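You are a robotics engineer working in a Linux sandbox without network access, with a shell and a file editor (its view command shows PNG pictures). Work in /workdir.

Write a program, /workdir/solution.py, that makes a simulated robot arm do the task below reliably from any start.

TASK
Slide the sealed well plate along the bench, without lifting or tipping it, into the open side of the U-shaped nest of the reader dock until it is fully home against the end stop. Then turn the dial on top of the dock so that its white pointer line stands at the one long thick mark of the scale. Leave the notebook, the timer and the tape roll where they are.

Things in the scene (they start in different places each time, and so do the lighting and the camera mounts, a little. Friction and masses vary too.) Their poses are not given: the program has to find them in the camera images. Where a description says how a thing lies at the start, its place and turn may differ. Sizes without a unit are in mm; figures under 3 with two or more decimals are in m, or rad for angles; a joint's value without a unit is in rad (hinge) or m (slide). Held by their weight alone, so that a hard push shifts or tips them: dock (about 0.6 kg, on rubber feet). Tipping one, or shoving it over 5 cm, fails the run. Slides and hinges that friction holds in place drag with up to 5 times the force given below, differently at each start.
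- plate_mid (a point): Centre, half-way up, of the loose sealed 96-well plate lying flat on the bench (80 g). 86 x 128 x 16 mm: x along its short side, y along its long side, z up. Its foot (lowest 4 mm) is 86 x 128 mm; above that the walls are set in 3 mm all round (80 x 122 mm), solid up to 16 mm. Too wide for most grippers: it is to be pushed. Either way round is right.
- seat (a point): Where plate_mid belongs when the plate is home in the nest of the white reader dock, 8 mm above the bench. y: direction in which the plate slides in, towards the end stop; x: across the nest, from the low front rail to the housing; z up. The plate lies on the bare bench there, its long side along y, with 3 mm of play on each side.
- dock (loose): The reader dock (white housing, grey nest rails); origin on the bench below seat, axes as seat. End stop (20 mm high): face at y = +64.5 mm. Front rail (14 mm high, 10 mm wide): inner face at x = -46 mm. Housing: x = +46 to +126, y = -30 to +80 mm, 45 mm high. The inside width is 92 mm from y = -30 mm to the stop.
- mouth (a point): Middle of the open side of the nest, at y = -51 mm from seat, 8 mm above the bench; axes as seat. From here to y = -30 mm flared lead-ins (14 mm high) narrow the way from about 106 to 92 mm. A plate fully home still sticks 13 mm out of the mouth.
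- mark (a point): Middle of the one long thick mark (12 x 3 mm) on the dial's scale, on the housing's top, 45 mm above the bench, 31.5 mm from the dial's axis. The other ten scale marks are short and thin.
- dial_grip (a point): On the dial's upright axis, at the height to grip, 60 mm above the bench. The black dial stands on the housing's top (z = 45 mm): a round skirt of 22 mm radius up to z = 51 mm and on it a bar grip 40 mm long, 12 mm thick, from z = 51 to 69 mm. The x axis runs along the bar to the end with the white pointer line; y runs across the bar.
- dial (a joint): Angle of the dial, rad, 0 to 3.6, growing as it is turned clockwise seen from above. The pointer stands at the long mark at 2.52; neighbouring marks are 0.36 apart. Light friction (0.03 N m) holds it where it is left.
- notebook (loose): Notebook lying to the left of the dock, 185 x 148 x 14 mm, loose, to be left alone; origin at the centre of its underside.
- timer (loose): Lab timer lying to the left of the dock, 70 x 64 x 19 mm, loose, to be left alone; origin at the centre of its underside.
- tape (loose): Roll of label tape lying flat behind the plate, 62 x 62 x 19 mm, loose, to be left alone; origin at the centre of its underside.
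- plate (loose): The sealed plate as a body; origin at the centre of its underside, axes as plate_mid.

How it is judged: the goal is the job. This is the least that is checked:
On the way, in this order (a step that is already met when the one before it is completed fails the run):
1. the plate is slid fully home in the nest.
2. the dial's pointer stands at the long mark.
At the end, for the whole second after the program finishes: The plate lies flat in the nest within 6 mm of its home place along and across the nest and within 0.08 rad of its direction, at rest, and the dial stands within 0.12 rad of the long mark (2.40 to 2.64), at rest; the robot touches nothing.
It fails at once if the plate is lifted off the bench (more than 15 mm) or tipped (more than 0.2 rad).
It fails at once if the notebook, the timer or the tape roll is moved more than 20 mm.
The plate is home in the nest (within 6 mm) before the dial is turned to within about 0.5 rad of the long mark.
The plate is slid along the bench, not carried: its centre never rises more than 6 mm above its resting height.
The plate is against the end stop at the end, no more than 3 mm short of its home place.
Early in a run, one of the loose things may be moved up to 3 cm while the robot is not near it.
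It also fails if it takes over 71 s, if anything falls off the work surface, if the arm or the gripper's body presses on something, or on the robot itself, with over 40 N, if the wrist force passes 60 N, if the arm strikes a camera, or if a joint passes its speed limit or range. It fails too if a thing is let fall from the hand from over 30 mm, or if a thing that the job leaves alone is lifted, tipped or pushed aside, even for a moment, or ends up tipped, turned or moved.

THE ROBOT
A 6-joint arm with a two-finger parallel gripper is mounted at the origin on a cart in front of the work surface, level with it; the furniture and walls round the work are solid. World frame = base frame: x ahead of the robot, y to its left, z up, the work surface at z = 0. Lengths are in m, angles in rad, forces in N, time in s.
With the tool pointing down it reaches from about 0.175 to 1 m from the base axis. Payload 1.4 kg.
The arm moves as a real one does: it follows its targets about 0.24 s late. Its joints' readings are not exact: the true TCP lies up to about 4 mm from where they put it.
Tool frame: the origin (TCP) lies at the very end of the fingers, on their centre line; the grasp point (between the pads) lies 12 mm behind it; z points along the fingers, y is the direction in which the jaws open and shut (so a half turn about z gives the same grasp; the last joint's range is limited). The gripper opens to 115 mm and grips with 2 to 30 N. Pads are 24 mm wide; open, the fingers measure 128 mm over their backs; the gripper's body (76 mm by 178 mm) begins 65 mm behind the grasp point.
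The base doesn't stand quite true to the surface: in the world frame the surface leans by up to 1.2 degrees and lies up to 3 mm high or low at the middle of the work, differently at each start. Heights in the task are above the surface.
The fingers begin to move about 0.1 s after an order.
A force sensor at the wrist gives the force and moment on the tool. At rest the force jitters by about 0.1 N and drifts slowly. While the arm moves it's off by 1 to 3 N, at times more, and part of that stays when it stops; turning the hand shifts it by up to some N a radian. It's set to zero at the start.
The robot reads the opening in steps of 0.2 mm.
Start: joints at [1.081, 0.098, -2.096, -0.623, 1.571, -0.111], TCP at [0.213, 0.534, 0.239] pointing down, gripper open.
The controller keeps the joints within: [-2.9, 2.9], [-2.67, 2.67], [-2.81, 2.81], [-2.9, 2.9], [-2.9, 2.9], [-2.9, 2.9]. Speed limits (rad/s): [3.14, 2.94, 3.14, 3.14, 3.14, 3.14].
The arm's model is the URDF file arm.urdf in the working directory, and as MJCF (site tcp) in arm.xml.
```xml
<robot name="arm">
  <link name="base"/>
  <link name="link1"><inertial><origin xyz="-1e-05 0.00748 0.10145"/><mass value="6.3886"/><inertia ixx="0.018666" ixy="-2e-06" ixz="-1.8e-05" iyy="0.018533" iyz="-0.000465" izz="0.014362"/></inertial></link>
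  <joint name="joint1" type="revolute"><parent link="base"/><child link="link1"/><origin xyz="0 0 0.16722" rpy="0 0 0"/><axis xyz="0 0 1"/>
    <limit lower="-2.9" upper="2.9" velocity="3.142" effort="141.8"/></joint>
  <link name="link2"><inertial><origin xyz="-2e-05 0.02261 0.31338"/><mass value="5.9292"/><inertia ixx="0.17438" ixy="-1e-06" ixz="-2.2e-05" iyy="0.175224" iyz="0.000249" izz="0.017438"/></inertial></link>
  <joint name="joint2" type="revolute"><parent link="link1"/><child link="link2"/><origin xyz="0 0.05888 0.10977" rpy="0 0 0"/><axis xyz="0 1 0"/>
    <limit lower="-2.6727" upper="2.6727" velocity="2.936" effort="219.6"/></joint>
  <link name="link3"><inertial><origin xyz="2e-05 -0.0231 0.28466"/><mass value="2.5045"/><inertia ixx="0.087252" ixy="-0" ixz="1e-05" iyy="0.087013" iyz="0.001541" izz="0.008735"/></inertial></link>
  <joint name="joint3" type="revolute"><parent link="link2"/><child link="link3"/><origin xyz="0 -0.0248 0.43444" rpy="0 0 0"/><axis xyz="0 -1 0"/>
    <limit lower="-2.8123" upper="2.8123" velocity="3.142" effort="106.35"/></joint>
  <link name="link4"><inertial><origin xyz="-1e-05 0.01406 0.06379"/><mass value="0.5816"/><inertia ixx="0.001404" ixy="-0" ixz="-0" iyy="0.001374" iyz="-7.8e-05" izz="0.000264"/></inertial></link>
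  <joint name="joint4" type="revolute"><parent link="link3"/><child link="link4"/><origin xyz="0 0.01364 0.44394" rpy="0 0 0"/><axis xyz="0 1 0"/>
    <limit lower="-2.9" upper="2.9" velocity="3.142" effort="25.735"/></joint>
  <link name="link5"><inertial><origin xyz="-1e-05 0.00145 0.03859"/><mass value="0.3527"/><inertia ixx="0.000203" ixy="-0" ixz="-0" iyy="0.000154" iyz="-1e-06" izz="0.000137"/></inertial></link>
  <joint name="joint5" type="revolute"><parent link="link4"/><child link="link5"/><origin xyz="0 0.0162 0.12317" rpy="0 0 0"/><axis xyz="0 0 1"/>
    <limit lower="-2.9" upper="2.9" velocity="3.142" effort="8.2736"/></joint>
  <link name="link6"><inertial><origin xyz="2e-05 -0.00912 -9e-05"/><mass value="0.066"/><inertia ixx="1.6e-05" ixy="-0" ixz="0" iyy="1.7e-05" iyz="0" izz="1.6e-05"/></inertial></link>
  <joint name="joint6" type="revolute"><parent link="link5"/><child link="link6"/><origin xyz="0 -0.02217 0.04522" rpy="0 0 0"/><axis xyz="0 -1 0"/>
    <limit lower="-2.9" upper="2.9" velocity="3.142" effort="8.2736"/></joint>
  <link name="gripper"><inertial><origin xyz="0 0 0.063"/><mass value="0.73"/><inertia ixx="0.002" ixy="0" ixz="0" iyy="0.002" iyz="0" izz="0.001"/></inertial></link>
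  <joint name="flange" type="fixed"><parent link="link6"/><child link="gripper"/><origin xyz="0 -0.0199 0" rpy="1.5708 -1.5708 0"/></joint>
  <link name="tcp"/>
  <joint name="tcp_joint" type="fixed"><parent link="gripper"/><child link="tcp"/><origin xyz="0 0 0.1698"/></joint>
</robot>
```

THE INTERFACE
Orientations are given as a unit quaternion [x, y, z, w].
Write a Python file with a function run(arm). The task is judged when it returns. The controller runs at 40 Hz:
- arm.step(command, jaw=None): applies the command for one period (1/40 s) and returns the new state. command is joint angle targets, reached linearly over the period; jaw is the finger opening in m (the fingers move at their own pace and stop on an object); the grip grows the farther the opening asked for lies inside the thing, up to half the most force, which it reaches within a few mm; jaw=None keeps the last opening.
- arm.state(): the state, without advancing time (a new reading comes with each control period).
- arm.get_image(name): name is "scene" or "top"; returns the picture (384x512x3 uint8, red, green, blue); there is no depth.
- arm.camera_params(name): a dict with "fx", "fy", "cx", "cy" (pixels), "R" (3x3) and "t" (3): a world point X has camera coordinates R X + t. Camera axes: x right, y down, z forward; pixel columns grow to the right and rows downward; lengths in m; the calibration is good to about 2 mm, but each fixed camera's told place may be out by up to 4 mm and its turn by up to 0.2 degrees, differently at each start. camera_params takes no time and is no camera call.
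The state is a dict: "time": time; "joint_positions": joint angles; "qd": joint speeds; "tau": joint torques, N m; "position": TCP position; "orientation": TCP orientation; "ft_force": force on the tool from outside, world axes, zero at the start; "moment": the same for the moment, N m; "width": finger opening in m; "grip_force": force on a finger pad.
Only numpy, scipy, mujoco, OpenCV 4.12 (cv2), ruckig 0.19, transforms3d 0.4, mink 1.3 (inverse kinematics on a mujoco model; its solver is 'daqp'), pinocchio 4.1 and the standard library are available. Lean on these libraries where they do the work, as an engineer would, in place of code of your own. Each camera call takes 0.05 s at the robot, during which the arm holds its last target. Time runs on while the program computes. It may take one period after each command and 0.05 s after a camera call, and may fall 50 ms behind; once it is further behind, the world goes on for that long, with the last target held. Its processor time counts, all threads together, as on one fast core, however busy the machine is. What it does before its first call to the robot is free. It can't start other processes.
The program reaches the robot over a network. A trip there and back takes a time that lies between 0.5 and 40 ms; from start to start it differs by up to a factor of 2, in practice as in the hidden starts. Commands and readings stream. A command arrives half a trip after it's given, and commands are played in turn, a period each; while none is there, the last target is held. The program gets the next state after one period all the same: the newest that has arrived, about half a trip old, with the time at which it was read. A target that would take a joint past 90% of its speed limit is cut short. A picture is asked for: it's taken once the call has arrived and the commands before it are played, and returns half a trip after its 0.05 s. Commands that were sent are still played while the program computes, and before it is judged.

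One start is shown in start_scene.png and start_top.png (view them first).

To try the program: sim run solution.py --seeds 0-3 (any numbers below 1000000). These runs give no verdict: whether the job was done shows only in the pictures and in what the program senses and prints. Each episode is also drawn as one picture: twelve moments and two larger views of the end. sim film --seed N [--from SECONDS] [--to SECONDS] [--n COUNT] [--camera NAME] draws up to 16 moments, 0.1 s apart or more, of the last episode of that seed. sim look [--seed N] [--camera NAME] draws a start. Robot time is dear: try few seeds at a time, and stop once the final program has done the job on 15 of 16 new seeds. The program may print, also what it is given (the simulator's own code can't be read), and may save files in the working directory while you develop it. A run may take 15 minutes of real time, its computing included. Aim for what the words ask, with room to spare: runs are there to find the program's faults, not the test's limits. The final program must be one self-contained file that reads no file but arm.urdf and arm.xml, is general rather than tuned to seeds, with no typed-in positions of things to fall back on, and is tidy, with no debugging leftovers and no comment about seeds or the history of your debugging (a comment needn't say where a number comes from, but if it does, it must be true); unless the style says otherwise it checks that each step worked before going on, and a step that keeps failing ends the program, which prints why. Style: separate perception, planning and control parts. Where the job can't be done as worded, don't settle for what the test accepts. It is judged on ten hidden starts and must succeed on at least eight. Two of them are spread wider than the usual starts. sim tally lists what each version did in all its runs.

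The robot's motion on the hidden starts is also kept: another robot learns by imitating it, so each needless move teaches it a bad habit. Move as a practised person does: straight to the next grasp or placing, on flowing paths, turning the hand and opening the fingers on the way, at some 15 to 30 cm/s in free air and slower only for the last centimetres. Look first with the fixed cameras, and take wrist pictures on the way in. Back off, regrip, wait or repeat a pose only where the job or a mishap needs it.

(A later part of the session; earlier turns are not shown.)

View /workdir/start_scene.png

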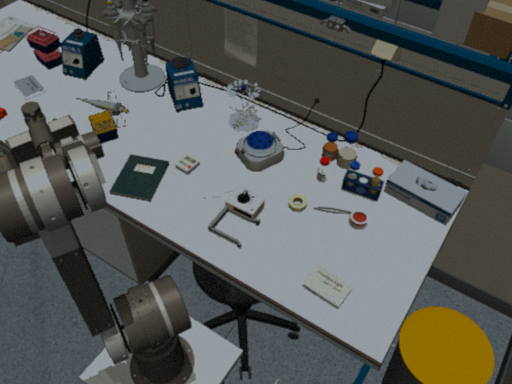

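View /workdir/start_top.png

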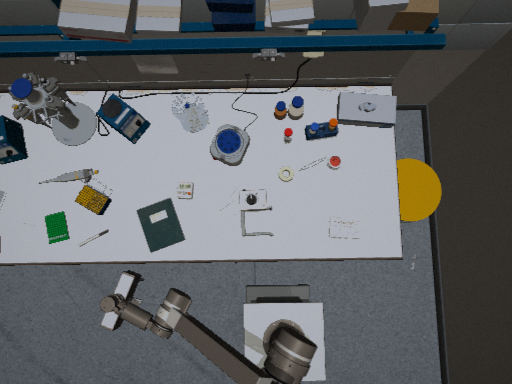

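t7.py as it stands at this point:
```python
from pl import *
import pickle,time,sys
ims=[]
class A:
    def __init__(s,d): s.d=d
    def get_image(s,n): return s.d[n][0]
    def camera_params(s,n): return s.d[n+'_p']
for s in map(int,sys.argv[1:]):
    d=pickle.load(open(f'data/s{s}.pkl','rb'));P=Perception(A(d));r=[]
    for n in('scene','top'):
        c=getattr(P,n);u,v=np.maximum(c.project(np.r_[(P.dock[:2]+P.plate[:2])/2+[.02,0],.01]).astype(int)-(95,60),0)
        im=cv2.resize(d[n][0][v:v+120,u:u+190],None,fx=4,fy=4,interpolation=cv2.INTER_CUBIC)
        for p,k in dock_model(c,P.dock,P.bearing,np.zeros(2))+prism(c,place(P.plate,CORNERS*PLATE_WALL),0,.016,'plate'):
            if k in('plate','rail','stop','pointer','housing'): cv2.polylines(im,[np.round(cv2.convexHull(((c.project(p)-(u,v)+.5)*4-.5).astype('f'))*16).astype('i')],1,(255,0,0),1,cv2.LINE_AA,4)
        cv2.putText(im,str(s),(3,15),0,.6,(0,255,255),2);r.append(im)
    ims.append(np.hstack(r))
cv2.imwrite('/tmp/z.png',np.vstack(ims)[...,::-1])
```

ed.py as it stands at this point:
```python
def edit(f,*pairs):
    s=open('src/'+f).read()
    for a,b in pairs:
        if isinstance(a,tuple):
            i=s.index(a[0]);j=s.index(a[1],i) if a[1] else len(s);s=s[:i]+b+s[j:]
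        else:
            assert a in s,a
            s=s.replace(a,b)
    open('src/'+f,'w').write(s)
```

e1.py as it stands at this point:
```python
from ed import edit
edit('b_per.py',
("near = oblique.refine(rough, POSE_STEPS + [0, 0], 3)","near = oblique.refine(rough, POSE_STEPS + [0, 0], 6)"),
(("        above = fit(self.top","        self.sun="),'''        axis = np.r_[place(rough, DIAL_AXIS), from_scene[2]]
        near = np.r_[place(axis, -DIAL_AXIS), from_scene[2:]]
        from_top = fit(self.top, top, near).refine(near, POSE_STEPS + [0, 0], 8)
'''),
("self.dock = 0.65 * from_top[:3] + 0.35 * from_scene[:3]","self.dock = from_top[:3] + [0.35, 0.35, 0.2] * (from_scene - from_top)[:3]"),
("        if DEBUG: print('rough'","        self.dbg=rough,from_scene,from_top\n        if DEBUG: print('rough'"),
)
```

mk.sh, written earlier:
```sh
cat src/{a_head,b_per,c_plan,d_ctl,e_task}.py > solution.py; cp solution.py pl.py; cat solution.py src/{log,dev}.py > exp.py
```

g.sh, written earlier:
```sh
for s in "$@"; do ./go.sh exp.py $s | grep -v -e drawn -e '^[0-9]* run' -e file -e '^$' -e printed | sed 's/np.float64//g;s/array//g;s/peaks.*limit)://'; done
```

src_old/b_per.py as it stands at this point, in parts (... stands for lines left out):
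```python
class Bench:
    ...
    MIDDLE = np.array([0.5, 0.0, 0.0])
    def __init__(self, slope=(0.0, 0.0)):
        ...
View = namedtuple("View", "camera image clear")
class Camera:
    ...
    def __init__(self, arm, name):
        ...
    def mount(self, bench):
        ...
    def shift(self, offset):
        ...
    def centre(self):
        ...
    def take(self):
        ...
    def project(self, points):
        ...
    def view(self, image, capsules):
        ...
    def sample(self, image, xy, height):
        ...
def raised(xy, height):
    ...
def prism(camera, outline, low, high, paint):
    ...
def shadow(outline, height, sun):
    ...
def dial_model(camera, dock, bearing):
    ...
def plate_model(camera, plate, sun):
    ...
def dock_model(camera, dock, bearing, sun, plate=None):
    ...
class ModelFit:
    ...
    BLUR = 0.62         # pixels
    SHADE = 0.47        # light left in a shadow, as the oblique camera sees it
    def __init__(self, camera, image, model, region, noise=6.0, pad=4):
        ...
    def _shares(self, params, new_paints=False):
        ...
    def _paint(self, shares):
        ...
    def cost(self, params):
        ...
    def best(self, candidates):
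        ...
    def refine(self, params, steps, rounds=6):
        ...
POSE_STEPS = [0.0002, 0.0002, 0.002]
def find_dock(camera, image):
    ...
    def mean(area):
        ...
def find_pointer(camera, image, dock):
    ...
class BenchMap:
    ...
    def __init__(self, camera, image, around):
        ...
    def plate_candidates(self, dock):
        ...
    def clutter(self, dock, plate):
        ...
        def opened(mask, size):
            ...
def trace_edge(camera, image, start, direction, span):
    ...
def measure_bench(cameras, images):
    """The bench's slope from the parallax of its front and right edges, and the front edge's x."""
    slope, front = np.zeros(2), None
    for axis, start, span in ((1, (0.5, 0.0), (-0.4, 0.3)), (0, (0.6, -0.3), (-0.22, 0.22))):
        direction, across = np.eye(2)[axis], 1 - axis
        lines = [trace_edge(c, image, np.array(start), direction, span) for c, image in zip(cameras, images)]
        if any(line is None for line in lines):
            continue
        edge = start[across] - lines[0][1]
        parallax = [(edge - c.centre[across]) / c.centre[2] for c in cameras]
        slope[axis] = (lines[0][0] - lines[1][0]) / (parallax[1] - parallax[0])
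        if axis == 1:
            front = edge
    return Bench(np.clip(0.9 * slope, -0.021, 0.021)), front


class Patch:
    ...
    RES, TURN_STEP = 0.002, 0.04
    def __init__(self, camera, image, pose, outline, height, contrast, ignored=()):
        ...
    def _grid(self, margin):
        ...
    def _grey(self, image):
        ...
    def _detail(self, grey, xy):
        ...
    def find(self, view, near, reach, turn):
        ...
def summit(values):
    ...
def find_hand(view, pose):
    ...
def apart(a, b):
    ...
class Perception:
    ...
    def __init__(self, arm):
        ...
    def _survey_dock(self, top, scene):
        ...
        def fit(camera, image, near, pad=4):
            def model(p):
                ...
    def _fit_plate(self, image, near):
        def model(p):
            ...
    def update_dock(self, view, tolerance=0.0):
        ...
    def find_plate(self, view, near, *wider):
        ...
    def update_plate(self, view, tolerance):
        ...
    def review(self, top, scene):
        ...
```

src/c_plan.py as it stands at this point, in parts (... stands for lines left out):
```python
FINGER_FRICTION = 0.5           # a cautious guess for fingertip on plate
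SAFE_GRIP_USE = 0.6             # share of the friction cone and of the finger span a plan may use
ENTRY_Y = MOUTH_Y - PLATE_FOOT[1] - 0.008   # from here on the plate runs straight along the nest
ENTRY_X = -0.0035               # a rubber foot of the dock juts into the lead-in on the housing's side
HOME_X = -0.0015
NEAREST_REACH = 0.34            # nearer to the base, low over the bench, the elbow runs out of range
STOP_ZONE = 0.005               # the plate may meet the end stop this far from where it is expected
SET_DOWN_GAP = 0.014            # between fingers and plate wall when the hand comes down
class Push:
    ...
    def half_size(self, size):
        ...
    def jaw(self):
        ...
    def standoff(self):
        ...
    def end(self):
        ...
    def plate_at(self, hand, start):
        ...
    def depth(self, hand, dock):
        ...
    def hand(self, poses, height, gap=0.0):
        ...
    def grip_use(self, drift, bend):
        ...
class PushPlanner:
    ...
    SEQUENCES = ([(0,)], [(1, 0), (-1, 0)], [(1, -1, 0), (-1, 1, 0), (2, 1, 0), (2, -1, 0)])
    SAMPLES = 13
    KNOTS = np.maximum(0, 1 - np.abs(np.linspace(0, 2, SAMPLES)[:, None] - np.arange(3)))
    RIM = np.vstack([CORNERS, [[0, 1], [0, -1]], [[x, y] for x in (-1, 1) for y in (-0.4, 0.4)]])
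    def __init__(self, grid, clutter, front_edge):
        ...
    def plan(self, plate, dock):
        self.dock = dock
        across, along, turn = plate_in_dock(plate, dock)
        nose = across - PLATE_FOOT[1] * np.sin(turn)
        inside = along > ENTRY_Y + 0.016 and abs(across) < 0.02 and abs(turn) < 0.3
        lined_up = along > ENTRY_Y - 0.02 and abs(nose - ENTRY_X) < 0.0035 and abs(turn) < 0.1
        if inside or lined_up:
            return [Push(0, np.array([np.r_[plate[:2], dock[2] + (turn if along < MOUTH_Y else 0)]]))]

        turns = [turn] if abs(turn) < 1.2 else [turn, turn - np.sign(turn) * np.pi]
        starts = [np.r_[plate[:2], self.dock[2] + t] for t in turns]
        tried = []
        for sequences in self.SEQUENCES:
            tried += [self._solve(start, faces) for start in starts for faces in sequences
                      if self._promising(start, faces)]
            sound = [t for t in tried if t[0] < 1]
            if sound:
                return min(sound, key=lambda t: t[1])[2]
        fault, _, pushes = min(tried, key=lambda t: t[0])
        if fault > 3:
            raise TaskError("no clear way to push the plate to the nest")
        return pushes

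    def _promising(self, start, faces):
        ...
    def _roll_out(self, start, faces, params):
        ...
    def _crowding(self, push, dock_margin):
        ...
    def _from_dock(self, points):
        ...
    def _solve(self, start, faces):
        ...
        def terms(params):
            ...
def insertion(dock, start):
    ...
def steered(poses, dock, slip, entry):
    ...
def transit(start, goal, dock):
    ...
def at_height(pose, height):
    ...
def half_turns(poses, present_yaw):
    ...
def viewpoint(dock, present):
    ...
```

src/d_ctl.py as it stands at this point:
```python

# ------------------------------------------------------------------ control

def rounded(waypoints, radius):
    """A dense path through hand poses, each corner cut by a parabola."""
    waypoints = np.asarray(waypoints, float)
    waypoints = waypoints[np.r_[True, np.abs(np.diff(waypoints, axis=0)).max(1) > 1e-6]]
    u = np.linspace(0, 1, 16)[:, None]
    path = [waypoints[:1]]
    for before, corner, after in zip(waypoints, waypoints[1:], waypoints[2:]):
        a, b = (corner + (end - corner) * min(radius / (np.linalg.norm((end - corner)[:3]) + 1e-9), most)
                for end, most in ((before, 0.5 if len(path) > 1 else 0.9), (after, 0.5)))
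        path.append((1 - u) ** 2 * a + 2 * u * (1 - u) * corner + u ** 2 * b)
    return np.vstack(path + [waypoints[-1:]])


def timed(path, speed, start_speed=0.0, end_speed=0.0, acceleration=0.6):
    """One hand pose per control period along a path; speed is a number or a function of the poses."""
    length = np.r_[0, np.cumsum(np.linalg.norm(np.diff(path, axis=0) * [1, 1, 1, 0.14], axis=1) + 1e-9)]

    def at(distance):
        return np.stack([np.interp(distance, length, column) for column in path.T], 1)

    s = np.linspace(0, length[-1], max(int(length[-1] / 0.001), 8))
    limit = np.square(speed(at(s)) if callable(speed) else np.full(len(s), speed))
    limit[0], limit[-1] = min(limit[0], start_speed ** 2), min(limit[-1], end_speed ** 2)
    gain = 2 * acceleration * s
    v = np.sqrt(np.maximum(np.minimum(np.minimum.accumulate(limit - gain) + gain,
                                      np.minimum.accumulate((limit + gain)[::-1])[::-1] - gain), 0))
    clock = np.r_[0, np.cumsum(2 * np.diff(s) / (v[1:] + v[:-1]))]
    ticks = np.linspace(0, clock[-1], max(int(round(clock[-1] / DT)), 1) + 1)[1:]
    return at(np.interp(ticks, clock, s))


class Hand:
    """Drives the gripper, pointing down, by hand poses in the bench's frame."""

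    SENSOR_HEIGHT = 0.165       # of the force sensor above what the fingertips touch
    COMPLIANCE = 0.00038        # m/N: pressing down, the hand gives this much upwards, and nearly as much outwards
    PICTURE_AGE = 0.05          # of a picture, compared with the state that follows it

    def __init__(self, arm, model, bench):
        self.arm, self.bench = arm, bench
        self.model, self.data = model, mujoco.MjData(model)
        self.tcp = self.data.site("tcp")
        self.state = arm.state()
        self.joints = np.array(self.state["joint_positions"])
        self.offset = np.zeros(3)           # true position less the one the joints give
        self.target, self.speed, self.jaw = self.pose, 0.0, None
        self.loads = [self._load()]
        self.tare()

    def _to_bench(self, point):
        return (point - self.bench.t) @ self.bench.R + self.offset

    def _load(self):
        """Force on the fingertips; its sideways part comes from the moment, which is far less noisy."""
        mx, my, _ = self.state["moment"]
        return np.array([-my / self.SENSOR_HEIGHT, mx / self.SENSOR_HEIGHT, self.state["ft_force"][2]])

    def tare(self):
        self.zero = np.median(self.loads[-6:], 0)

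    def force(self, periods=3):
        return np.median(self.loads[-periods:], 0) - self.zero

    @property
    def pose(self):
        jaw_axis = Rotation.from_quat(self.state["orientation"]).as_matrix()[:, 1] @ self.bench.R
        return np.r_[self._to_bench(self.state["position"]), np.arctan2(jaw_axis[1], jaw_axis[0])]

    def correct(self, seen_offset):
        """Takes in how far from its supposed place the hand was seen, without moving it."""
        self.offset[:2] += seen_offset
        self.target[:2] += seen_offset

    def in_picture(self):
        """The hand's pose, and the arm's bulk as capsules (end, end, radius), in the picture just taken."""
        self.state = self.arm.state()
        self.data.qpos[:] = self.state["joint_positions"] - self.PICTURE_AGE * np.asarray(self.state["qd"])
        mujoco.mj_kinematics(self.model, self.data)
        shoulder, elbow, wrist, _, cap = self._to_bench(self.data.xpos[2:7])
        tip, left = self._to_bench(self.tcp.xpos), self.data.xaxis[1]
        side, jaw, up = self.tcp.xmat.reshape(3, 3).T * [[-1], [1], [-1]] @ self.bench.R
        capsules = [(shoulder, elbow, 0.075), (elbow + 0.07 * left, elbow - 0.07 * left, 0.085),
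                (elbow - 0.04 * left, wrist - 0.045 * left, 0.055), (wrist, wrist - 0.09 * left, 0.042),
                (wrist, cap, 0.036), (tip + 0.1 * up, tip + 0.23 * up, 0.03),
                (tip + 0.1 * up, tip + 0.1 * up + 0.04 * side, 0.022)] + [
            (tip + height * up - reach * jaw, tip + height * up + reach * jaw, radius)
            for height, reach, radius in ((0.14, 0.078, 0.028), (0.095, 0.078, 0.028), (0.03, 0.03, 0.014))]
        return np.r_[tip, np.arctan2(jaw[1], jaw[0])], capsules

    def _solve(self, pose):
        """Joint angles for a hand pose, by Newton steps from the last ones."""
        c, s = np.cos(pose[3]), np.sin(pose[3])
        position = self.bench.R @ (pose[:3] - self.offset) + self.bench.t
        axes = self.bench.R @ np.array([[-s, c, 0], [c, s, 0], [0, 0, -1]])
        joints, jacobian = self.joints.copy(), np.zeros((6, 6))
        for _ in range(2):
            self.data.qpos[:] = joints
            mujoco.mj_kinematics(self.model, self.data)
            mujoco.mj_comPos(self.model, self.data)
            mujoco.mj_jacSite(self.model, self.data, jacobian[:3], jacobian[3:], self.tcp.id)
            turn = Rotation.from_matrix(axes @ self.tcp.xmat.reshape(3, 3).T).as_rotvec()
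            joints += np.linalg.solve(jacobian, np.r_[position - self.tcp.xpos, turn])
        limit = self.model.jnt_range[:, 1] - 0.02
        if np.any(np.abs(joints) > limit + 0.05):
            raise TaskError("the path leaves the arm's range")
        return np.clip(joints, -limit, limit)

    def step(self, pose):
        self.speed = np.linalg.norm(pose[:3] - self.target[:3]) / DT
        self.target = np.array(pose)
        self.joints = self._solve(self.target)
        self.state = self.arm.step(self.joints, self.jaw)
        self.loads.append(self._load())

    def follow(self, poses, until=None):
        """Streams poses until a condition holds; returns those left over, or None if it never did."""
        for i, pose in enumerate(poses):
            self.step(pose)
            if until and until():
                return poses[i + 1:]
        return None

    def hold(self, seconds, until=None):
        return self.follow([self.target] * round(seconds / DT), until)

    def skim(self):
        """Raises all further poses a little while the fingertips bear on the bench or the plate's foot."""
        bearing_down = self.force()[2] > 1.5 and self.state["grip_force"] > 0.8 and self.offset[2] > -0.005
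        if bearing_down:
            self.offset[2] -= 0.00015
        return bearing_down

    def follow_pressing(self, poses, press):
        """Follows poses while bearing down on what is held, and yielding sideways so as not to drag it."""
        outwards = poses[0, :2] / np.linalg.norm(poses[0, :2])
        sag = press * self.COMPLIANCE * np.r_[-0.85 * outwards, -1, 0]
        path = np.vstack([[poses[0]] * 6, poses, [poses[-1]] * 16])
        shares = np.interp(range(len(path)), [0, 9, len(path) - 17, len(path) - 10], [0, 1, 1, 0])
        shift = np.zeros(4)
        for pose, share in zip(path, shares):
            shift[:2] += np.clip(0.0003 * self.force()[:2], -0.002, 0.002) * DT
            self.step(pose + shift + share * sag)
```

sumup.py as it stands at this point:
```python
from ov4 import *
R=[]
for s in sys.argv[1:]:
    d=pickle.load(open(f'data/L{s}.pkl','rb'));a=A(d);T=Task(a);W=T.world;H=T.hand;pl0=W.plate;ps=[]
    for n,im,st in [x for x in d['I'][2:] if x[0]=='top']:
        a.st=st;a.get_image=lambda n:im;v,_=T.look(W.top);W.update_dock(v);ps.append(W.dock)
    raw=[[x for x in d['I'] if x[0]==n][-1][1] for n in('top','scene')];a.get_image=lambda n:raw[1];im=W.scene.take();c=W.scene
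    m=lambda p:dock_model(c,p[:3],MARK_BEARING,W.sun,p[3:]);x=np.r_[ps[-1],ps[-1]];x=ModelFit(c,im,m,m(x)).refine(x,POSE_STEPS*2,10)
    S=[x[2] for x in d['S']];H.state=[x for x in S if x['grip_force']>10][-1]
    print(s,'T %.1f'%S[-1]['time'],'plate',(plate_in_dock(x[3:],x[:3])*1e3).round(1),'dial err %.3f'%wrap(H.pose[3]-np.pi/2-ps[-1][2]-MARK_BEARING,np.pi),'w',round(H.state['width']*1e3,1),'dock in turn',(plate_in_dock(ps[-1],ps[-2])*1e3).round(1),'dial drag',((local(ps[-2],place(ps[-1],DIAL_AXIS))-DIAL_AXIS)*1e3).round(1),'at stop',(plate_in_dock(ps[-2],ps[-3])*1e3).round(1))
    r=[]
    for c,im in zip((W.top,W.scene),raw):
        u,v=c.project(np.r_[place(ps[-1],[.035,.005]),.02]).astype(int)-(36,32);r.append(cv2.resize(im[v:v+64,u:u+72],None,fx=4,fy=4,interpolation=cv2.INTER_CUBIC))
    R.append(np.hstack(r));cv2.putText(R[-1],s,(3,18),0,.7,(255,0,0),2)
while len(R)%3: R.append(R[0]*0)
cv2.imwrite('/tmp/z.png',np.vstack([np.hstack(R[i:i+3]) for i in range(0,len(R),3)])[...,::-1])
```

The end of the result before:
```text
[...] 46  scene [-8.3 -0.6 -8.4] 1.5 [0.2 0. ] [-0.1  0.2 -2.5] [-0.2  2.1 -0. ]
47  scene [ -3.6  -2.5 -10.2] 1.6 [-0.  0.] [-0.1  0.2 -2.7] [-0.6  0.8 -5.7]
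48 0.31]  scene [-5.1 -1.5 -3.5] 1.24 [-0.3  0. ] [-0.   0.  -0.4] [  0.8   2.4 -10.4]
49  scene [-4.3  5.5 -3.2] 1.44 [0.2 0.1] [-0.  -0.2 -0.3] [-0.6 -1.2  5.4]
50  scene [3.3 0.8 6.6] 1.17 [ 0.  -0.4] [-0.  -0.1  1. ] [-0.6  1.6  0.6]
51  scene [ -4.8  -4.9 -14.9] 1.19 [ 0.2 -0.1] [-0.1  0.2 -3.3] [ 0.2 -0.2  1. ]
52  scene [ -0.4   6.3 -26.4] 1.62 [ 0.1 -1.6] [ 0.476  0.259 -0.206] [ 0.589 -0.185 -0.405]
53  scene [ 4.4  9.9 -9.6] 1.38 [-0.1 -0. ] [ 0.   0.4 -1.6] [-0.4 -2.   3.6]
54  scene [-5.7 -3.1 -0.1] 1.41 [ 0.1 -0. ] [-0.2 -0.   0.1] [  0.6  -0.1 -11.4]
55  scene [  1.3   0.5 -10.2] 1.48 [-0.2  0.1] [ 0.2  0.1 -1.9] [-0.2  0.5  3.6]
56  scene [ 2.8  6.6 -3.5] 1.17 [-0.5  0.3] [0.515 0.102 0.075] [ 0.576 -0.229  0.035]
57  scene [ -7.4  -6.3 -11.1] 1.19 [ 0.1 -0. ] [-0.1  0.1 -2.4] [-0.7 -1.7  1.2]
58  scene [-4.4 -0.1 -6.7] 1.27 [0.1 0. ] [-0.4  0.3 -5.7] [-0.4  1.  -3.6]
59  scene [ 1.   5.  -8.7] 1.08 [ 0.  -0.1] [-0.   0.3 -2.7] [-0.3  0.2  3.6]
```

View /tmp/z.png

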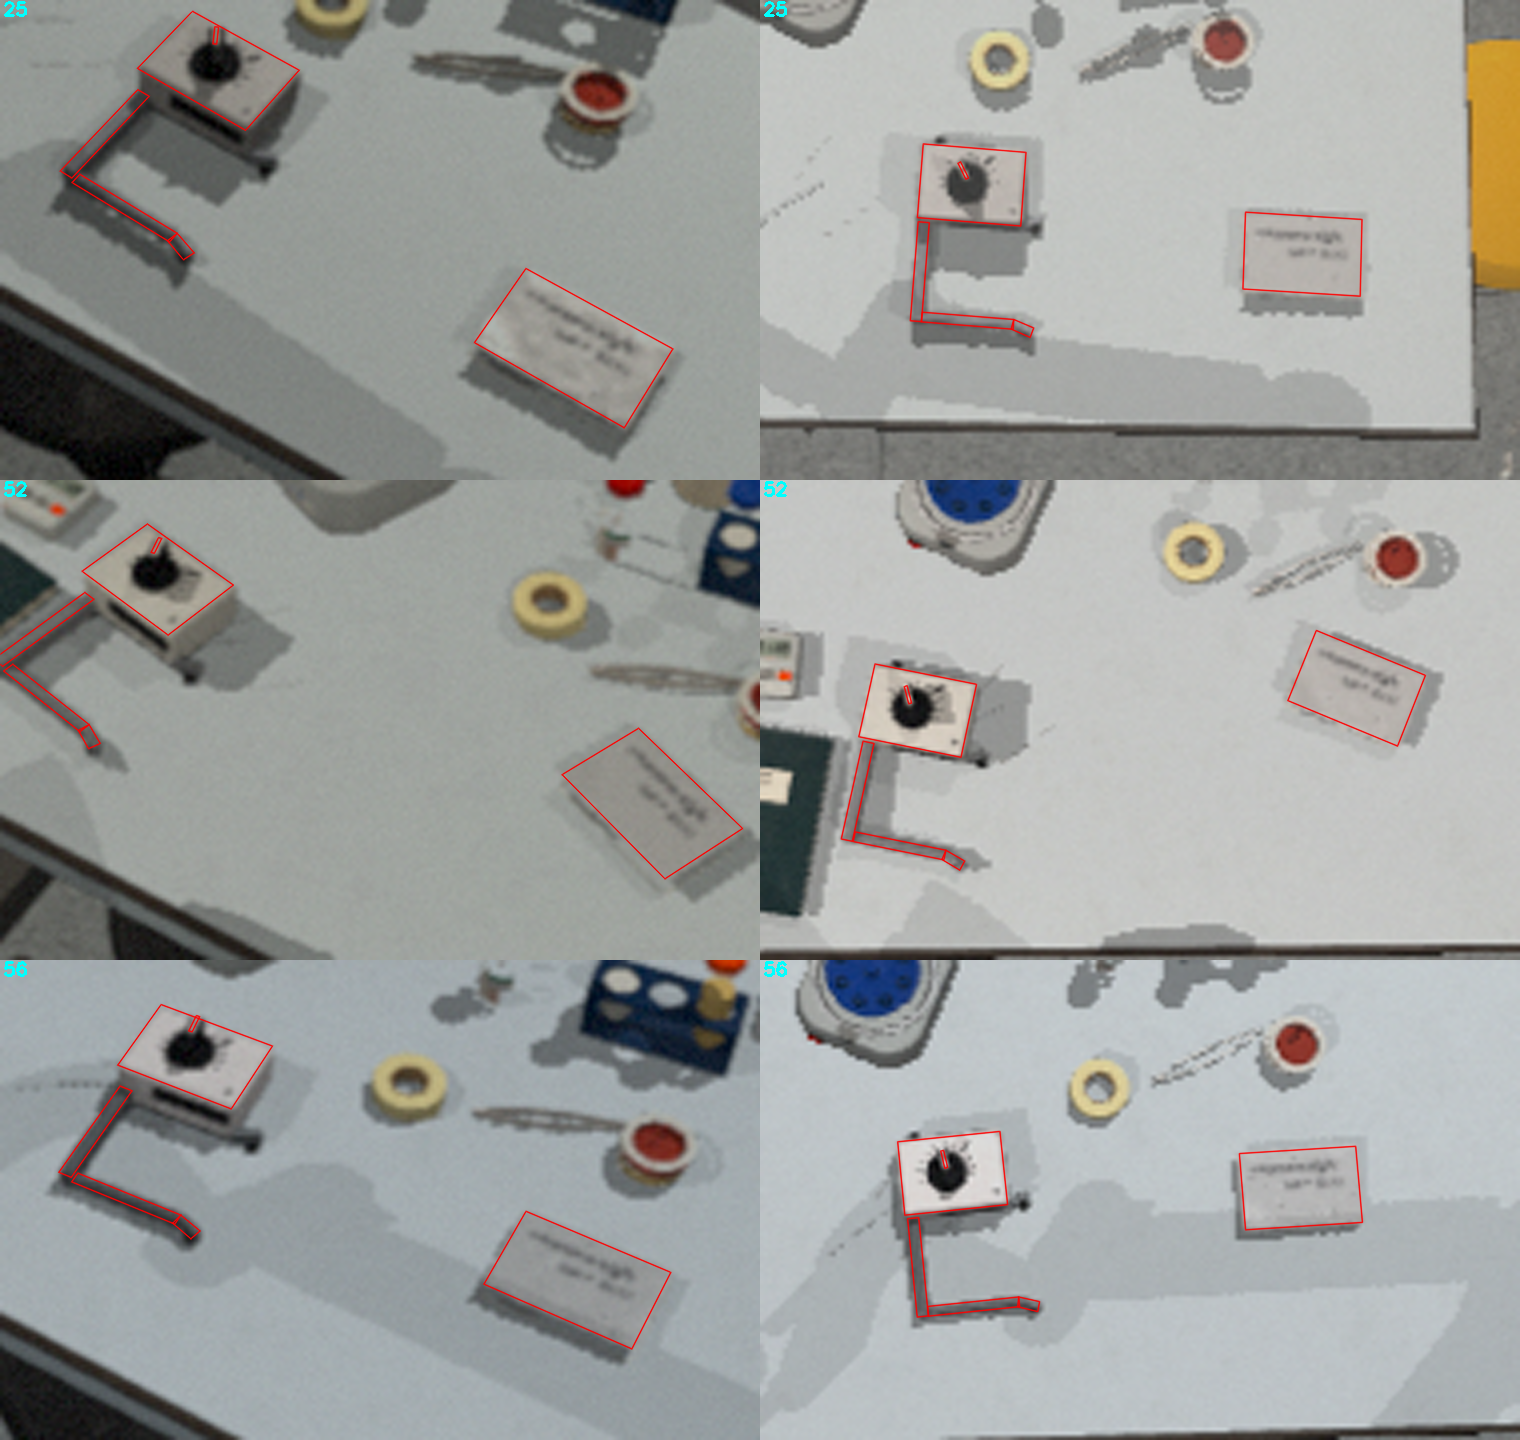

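```bash
cd /workdir && python t7.py 40 45 11; python - <<'E'
from pl import *
import pickle
class A:
    def __init__(s,d): s.d=d
    def get_image(s,n): return s.d[n][0]
    def camera_params(s,n): return s.d[n+'_p']
for s in (40,45,11):
    d=pickle.load(open(f'data/s{s}.pkl','rb'));P=Perception(A(d));print(np.degrees(P.bench.R[2]),P.front_edge,P.dbg,Camera(A(d),'scene').centre,Camera(A(d),'top').centre)
    print(P.plate)
E
```

View /tmp/z.png

```text
[-0.48169467 -0.49705846 57.29159845] 0.31801645315485716 (array([ 0.53245899,  0.11042102, -0.31659265,  0.        ,  0.        ]), array([ 0.54440883,  0.11524661, -0.20208514,  0.22366629,  0.26634157]), array([ 0.53265967,  0.09970794, -0.18474469,  0.22366629,  0.26634157])) [-0.29458045 -0.4762443   1.32728475] [0.36614618 0.08648645 1.71701475]
[ 0.51634917 -0.16316889 -0.33577652]
[ 0.22424829 -0.29684056 57.29457172] 0.32881637771217825 (array([0.4345503 , 0.05112754, 0.03340735, 0.        , 0.        ]), array([ 0.42813609,  0.05579449,  0.11303722, -0.77958989, -0.5800502 ]), array([ 0.43699611,  0.04496211,  0.11557432, -0.77958989, -0.5800502 ])) [-0.34529405 -0.49120024  1.33840227] [0.36750909 0.08569615 1.73494872]
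[ 0.50187468 -0.17609571 -0.19760278]
[ 0.48255339 -0.42797468 57.29214894] 0.31754794769328976 (array([ 0.38937008,  0.22702049, -0.19159265,  0.        ,  0.        ]), array([ 0.39052818,  0.22730008, -0.20522985, -0.59947587, -0.55604587]), array([ 0.3921046 ,  0.22897017, -0.20241902, -0.59947587, -0.55604587])) [-0.35696904 -0.45999649  1.31961088] [0.33293666 0.10380147 1.71005687]
[ 0.41731758 -0.05586759  0.04755705]
```

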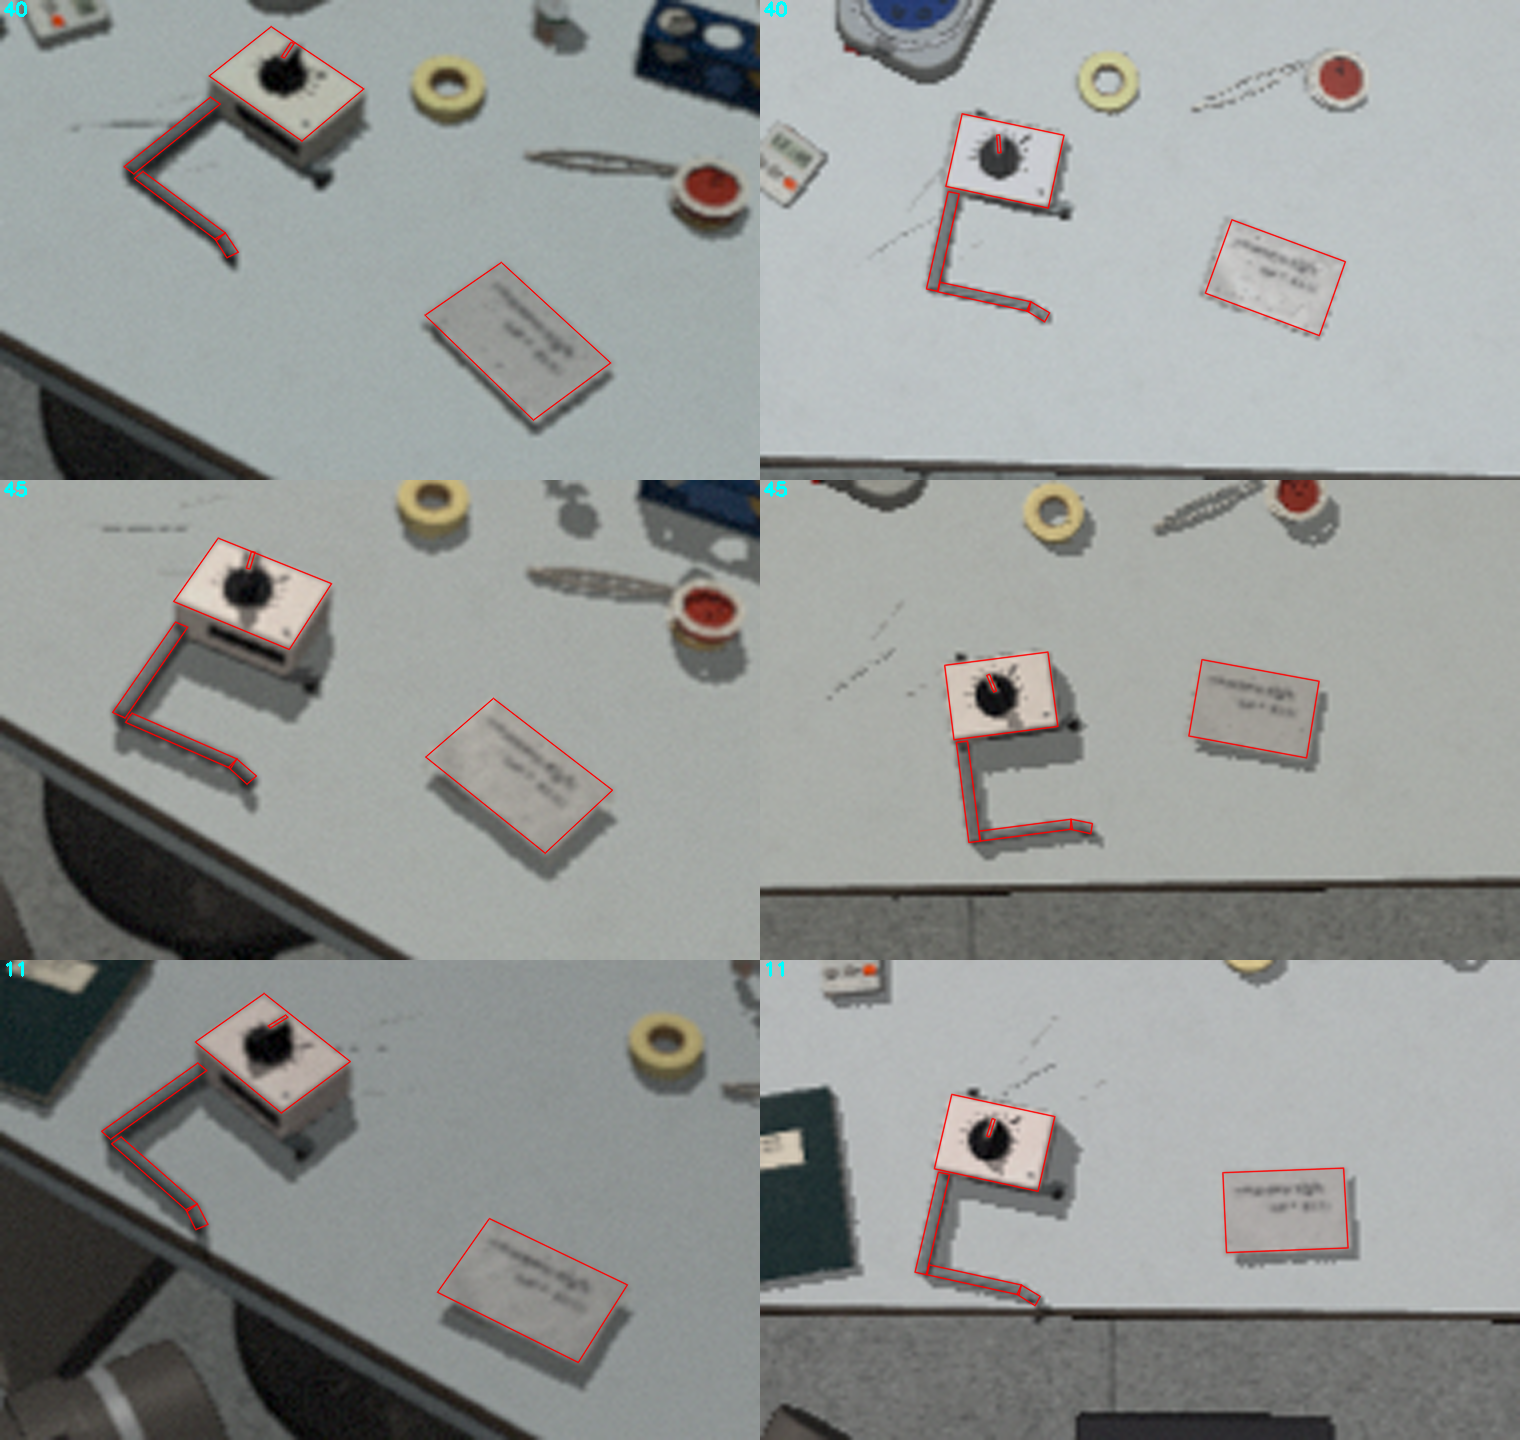

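```bash
cd /workdir && cat > e1.py <<'E'
from ed import edit
import re
s=open('src/b_per.py').read()
s=re.sub(r'(?m)^ *(if DEBUG.*|self\.dbg=.*|self\.sun=.*)\n','',s).replace('DEBUG=0\n','\n')
open('src/b_per.py','w').write(s)
edit('b_per.py',("slope, front = np.zeros(2), None","slope, front = np.zeros(2), 0.0"),
("and the front edge's x.","and the front edge's x (0 if unseen)."))
edit('c_plan.py',("sound = [t for t in tried if t[0] < 1]","sound = [t for t in tried if t[0] < tolerance]"),
("for sequences in self.SEQUENCES:","for sequences, tolerance in zip(self.SEQUENCES, (1.0, 1.6, 1.6)):"))
edit('d_ctl.py',("        self.offset = np.zeros(3)           # true position less the one the joints give","        self.offset = np.array([0, 0, -self.DROOP])     # true position less the one the joints give"),
("    PICTURE_AGE","    DROOP = 0.0024              # the fingertips hang about this much lower than the joints say\n    PICTURE_AGE"),
("self.offset[2] > -0.005","self.offset[2] > -0.0075"))
E
python e1.py; bash mk.sh
cat > pm.py <<'E'
from pl import *
import pl
_dm=dock_model
def plate_model(camera, plate, sun):
    outline = place(plate, box(-42, 42, -63.5, 63.5))
    writing = [(raised(place(plate, line), 0.016), "writing") for line in (box(18, 24.5, -37, 49), box(0.5, 6.5, -42, 16))]
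    return [shadow(outline, 0.016, sun), *prism(camera, outline, 0, 0.016, "plate"), *writing]
def dock_model(c,dock,b,sun,plate):
    L=_dm(c,dock,b,sun);P=plate_model(c,plate,sun);i=[k for k,(p,n) in enumerate(L) if n=='rail side'][0]
    return P[:1]+L[:i]+P[1:]+L[i:]
E
python - <<'E'
s=open('/workdir/sumup.py').read()
s=s.replace("R=[]","from pm import dock_model\nR=[]",1).replace("m=lambda p:dock_model(c,p[:3],MARK_BEARING,W.sun,p[3:]);x=np.r_[ps[-1],ps[-1]];x=ModelFit(c,im,m,m(x)).refine(x,POSE_STEPS*2,10)",
"m=lambda p:dock_model(c,p[:3],MARK_BEARING,p[6:],p[3:6]);x=np.r_[ps[-1],ps[-1],0,0];F=ModelFit(c,im,m,m(x));x=F.refine(F.best([np.r_[x[:6],i,j] for i in np.linspace(-1.2,1.2,7) for j in np.linspace(-1.2,1.2,7)]),POSE_STEPS*2+[.02,.02],10)[:6]")
open('/workdir/sumup.py','w').write(s)
E
cat src/dev.py; bash g.sh 14 25 52 56
```

```text

def run(arm):
    import traceback
    arm=Logged(arm); T=Task.__new__(Task); now=lambda:round(arm.S[-1][2]['time'],2) if arm.S else 0
    def spy(o,name,fmt):
        f=getattr(o,name) if not isinstance(o,dict) else o[name]
        def g(*a,**k):
            r=f(*a,**k); print(now(),name,fmt(a,r)); return r
        setattr(o,name,g) if not isinstance(o,dict) else o.__setitem__(name,g)
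    if not hasattr(Patch,'spied'):
        Patch.spied=1
        spy(Patch,'find',lambda a,r:(a[0].camera.name,'dock' if a[0].contrast>.1 else 'plate',a[3],(plate_in_dock(r[0],a[2])*1e3).round(1).tolist(),round(float(r[1]),2)))
        spy(globals(),'find_hand',lambda a,r:None if r is None else (r*1e3).round(1))
        spy(PushPlanner,'plan',lambda a,r:(plate_in_dock(a[1],a[2]).round(3).tolist(),[p.face for p in r]))
        spy(Task,'ease_off',lambda a,r:((plate_in_dock(a[0].world.plate,a[0].world.dock)*1e3).round(1),a[0].hand.offset.round(4)))
        spy(Task,'dial_is_set',lambda a,r:(a[1] and round(wrap(a[1]-a[0].world.dock[2]-MARK_BEARING,np.pi),3),r,'w',[x[2]['width'] for x in a[0].hand.arm.S if x[2]['grip_force']>10][-1:]))
        spy(Task,'inspect',lambda a,r:((plate_in_dock(a[0].world.plate,a[0].world.dock)*1e3).round(1),round(a[0].world.bearing-MARK_BEARING,3)))
        spy(Perception,'update_dock',lambda a,r:(place(a[0].dock,DIAL_AXIS)*1e3).round(1))
    try: T.__init__(arm); print('dock',T.world.dock.round(3),round(T.world.bearing,2)); T.run()
    except TaskError as e: print('stopped',e)
    except Exception: print(traceback.format_exc())
    arm.save((T.world.dock,T.world.plate))
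seed 14: ran (22.52 s, 1.43 s of it while the program computed)
   {'wrist_N': 18.41, 'joint_speed': 0.47}
    0 find ('scene', 'plate', 0.012, [0.7, -0.3, 26.9], 0.85)
    0 find ('scene', 'plate', 0.012, [-0.1, 0.6, 26.2], 0.67)
    0 find ('scene', 'plate', 0.012, [-0.6, 0.1, 42.8], 0.72)
    0 find ('scene', 'plate', 0.012, [2.0, -3.1, 57.5], 0.56)
    0 find ('scene', 'plate', 0.012, [-1.4, -2.8, 58.1], 0.53)
    0 find ('scene', 'plate', 0.012, [-1.2, 6.1, -42.7], 0.46)
    dock [0.459 0.016 0.139] 0.27
    0 plan ([-0.078, -0.256, 0.018], [-1, 0])
    3.65 find ('scene', 'plate', 0.012, [-0.0, -0.1, 2.2], 0.98)
    4.95 find_hand [-0.3  1.8]
    4.95 find ('top', 'plate', 0.012, [1.1, 0.2, -8.4], 0.51)
    4.95 find ('top', 'dock', 0.01, [-9.7, 8.8, -31.3], 0.01)
    4.95 find ('top', 'dock', 0.05, [-14.0, 6.1, 8.5], 0.9)
    4.95 update_dock [525.   62.2]
    4.95 plan ([-0.066, -0.261, 0.01], [-1, 0])
    8.96 find_hand [ 0.3 -0.3]
    8.96 find ('top', 'plate', 0.012, [-5.2, 0.7, 28.7], 0.41)
    8.96 find ('top', 'plate', 0.012, [-5.2, 0.7, 28.7], 0.41)
    8.96 find ('top', 'plate', 0.04, [-5.2, 0.7, 29.0], 0.41)
    8.96 find ('top', 'dock', 0.01, [-0.1, -0.5, 5.2], 0.89)
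    8.96 update_dock [525.   62.2]
    10.64 find ('top', 'plate', 0.012, [-4.0, 3.8, -5.6], 0.51)
    10.64 find ('top', 'dock', 0.01, [-0.0, -0.6, 4.9], 0.89)
    10.64 update_dock [525.   62.2]
    14.11 ease_off (([ 2.5, -1.8, -0.3]), ([ 0.    ,  0.0015, -0.0024]))
    14.11 find_hand [-1.2  2.4]
    14.11 find ('top', 'dock', 0.01, [-0.5, 0.9, -7.1], 0.84)
    14.11 update_dock [524.7  62.4]
    21.01 find ('top', 'dock', 0.01, [-0.7, 1.2, -8.7], 0.88)
    21.01 update_dock [524.2  62.8]
    21.01 find ('scene', 'plate', 0.012, [-4.3, 2.5, -5.3], 0.67)
    21.01 inspect (([-0.6, -1.5, 10.2]), (0.053))
    21.01 dial_is_set ((0.018), np.True_, 'w', [0.011895])
    done: the plate is home and the pointer stands at the long mark
seed 25: ran (25.96 s, 1.25 s of it while the program computed)
   {'wrist_N': 15.39, 'joint_speed': 0.4}
    0 find ('scene', 'plate', 0.012, [-0.8, -0.4, -41.2], 0.7)
    0 find ('scene', 'plate', 0.012, [0.3, 4.9, 15.8], 0.65)
    0 find ('scene', 'plate', 0.012, [0.6, 3.6, -51.6], 0.51)
    0 find ('scene', 'plate', 0.012, [1.1, -1.6, -35.4], 0.59)
    0 find ('scene', 'plate', 0.012, [-1.3, -1.9, -40.1], 0.39)
    0 find ('scene', 'plate', 0.012, [2.7, -0.2, 97.8], 0.47)
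    dock [ 0.473  0.014 -0.06 ] 0.53
    0 plan ([0.045, -0.324, 0.019], [0])
    3.82 find ('scene', 'plate', 0.012, [-0.0, -0.1, 1.5], 0.96)
    5.43 find_hand [-3.  -7.2]
    5.43 find ('top', 'plate', 0.012, [0.2, 0.2, 6.9], 0.89)
    5.43 find ('top', 'dock', 0.01, [10.3, 7.9, -40.0], 0.0)
    5.43 find ('top', 'dock', 0.05, [-15.7, 18.8, 1.5], 0.92)
    5.43 update_dock [546.9  58.5]
    5.43 plan ([0.061, -0.343, 0.017], [0])
    6.54 find_hand [-0.3  0.9]
    6.54 find ('top', 'plate', 0.012, [0.0, 0.0, 6.4], 0.87)
    6.54 find ('top', 'dock', 0.01, [0.0, -0.0, 0.2], 0.92)
    6.54 update_dock [546.9  58.5]
    9.03 find ('top', 'plate', 0.012, [1.2, 5.3, -12.2], 0.86)
    9.03 find ('top', 'dock', 0.01, [-0.0, -0.0, -0.1], 0.92)
    9.03 update_dock [546.9  58.5]
    12.66 ease_off (([-1.2, -2.4, -0.2]), ([-0.0033, -0.0063, -0.0033]))
    12.66 find_hand [-1.5  2.4]
    12.66 find ('top', 'dock', 0.01, [-0.4, 0.7, -6.3], 0.9)
    12.66 update_dock [546.7  58.7]
    19.51 find ('top', 'dock', 0.01, [-1.6, 2.7, -26.3], 0.81)
    19.51 update_dock [545.9  59.1]
    19.51 find ('scene', 'plate', 0.012, [1.0, 4.0, -26.1], 0.72)
    19.51 inspect (([ 1.9, -1.8,  6.3]), (0.208))
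    19.51 dial_is_set ((0.036), np.True_, 'w', [0.011895])
    the plate is no longer against the stop: pushing it home again
    19.51 plan ([0.002, -0.002, 0.006], [0])
    21.86 find_hand [0.9 0. ]
    21.86 find ('top', 'plate', 0.012, [0.8, 2.0, -8.1], 0.78)
    21.86 find ('top', 'dock', 0.01, [-0.1, -0.3, 1.9], 0.83)
    21.86 update_dock [545.9  59.1]
    23.74 ease_off (([ 1.6, -0.1,  6.4]), ([-0.0039, -0.0035, -0.0033]))
    23.74 find_hand [-0.9  0. ]
    23.74 find ('top', 'dock', 0.01, [0.0, 0.3, 0.1], 0.81)
    23.74 update_dock [546.   59.4]
    done: the plate is home and the pointer stands at the long mark
seed 52: ran (25.8 s, 1.18 s of it while the program computed)
   {'wrist_N': 10.86, 'joint_speed': 0.55}
    0 find ('scene', 'plate', 0.012, [1.0, -0.9, -14.1], 0.89)
    0 find ('scene', 'plate', 0.012, [-0.3, -1.2, 2.5], 0.74)
    0 find ('scene', 'plate', 0.012, [3.1, -3.1, 120.0], 0.0)
    0 find ('scene', 'plate', 0.012, [1.0, 1.0, 9.6], 0.48)
    0 find ('scene', 'plate', 0.012, [-1.5, 1.1, 20.6], 0.54)
    0 find ('scene', 'plate', 0.012, [-8.5, 8.4, 120.0], 0.0)
    dock [ 0.476  0.259 -0.206] 0.46
    0 plan ([0.201, -0.412, -0.2], [1, 0])
    3.84 find ('scene', 'plate', 0.012, [0.0, 0.1, 1.8], 0.84)
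    5.36 find_hand [ 1.8 -4.8]
    5.36 find ('top', 'plate', 0.012, [0.1, 2.2, 3.4], 0.75)
    5.36 find ('top', 'dock', 0.01, [-0.1, 0.1, -1.7], 0.99)
    5.36 update_dock [566.6 271.1]
    10.78 find_hand [-3.3  2.4]
    10.78 find ('top', 'plate', 0.012, [-0.9, 1.8, -11.0], 0.92)
    10.78 find ('top', 'dock', 0.01, [-0.1, 0.2, -1.9], 0.99)
    10.78 update_dock [566.6 271.1]
    13.29 find ('top', 'plate', 0.012, [-0.7, -2.3, -9.5], 0.93)
    13.29 find ('top', 'dock', 0.01, [-0.1, 0.1, -2.2], 0.99)
    13.29 update_dock [566.6 271.1]
    17.19 ease_off (([-0.7,  2. , -0. ]), ([-0.0015, -0.0024, -0.0024]))
    17.19 find_hand [ 1.8 -1.2]
    17.19 find ('top', 'dock', 0.01, [-0.5, 0.7, -6.0], 0.98)
    17.19 update_dock [566.4 271.3]
    24.24 find ('top', 'dock', 0.01, [-0.8, 0.8, -11.5], 0.87)
    24.24 update_dock [565.9 271.1]
    24.24 find ('scene', 'plate', 0.012, [-0.3, -2.4, -19.3], 0.69)
    24.24 inspect (([ 0.3, -1.8, -1.9]), (0.116))
    24.24 dial_is_set ((0.021), np.True_, 'w', [0.011895])
    done: the plate is home and the pointer stands at the long mark
seed 56: ran (19.93 s, 1.02 s of it while the program computed)
   {'wrist_N': 11.7, 'joint_speed': 0.47}
    0 find ('scene', 'plate', 0.012, [-0.2, -1.0, 32.6], 0.81)
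    0 find ('scene', 'plate', 0.012, [-0.4, -4.6, 20.0], 0.63)
    0 find ('scene', 'plate', 0.012, [2.4, 2.1, 97.8], 0.55)
    0 find ('scene', 'plate', 0.012, [2.4, 12.1, 38.0], 0.01)
    0 find ('scene', 'plate', 0.012, [0.9, -8.4, 47.4], 0.39)
    0 find ('scene', 'plate', 0.012, [3.7, -3.0, 94.2], 0.38)
    dock [0.515 0.102 0.074] 0.13
    0 plan ([0.036, -0.334, -0.042], [0])
    3.7 find ('scene', 'plate', 0.012, [-1.0, -10.8, -80.0], 0.0)
    3.7 find ('scene', 'plate', 0.04, [-1.1, -24.5, 1.5], 0.9)
    3.7 plan ([0.034, -0.358, -0.04], [0])
    5.48 find_hand [ 2.4 -5.7]
    5.48 find ('top', 'plate', 0.012, [-0.2, 0.5, -19.1], 0.72)
    5.48 find ('top', 'dock', 0.01, [-0.0, -0.1, 0.5], 0.99)
    5.48 update_dock [598.7 137.9]
    8.05 find ('top', 'plate', 0.012, [1.1, 2.9, -16.5], 0.64)
    8.05 find ('top', 'dock', 0.01, [-0.0, -0.1, 0.6], 0.99)
    8.05 update_dock [598.7 137.9]
    11.52 ease_off (([-2.1, -2.8, -0.2]), ([ 0.0024, -0.0057, -0.0024]))
    11.52 find_hand [-0.6  2.4]
    11.52 find ('top', 'dock', 0.01, [-0.2, 0.1, 0.6], 0.93)
    11.52 update_dock [598.4 138. ]
    18.37 find ('top', 'dock', 0.01, [-0.6, 0.2, -11.8], 0.89)
    18.37 update_dock [598.3 137.2]
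    18.37 find ('scene', 'plate', 0.012, [2.4, 3.1, -10.5], 0.78)
    18.37 inspect (([1.1, 0.1, 0.5]), (0.223))
    18.37 dial_is_set ((0.022), np.True_, 'w', [0.011895])
    done: the plate is home and the pointer stands at the long mark
```

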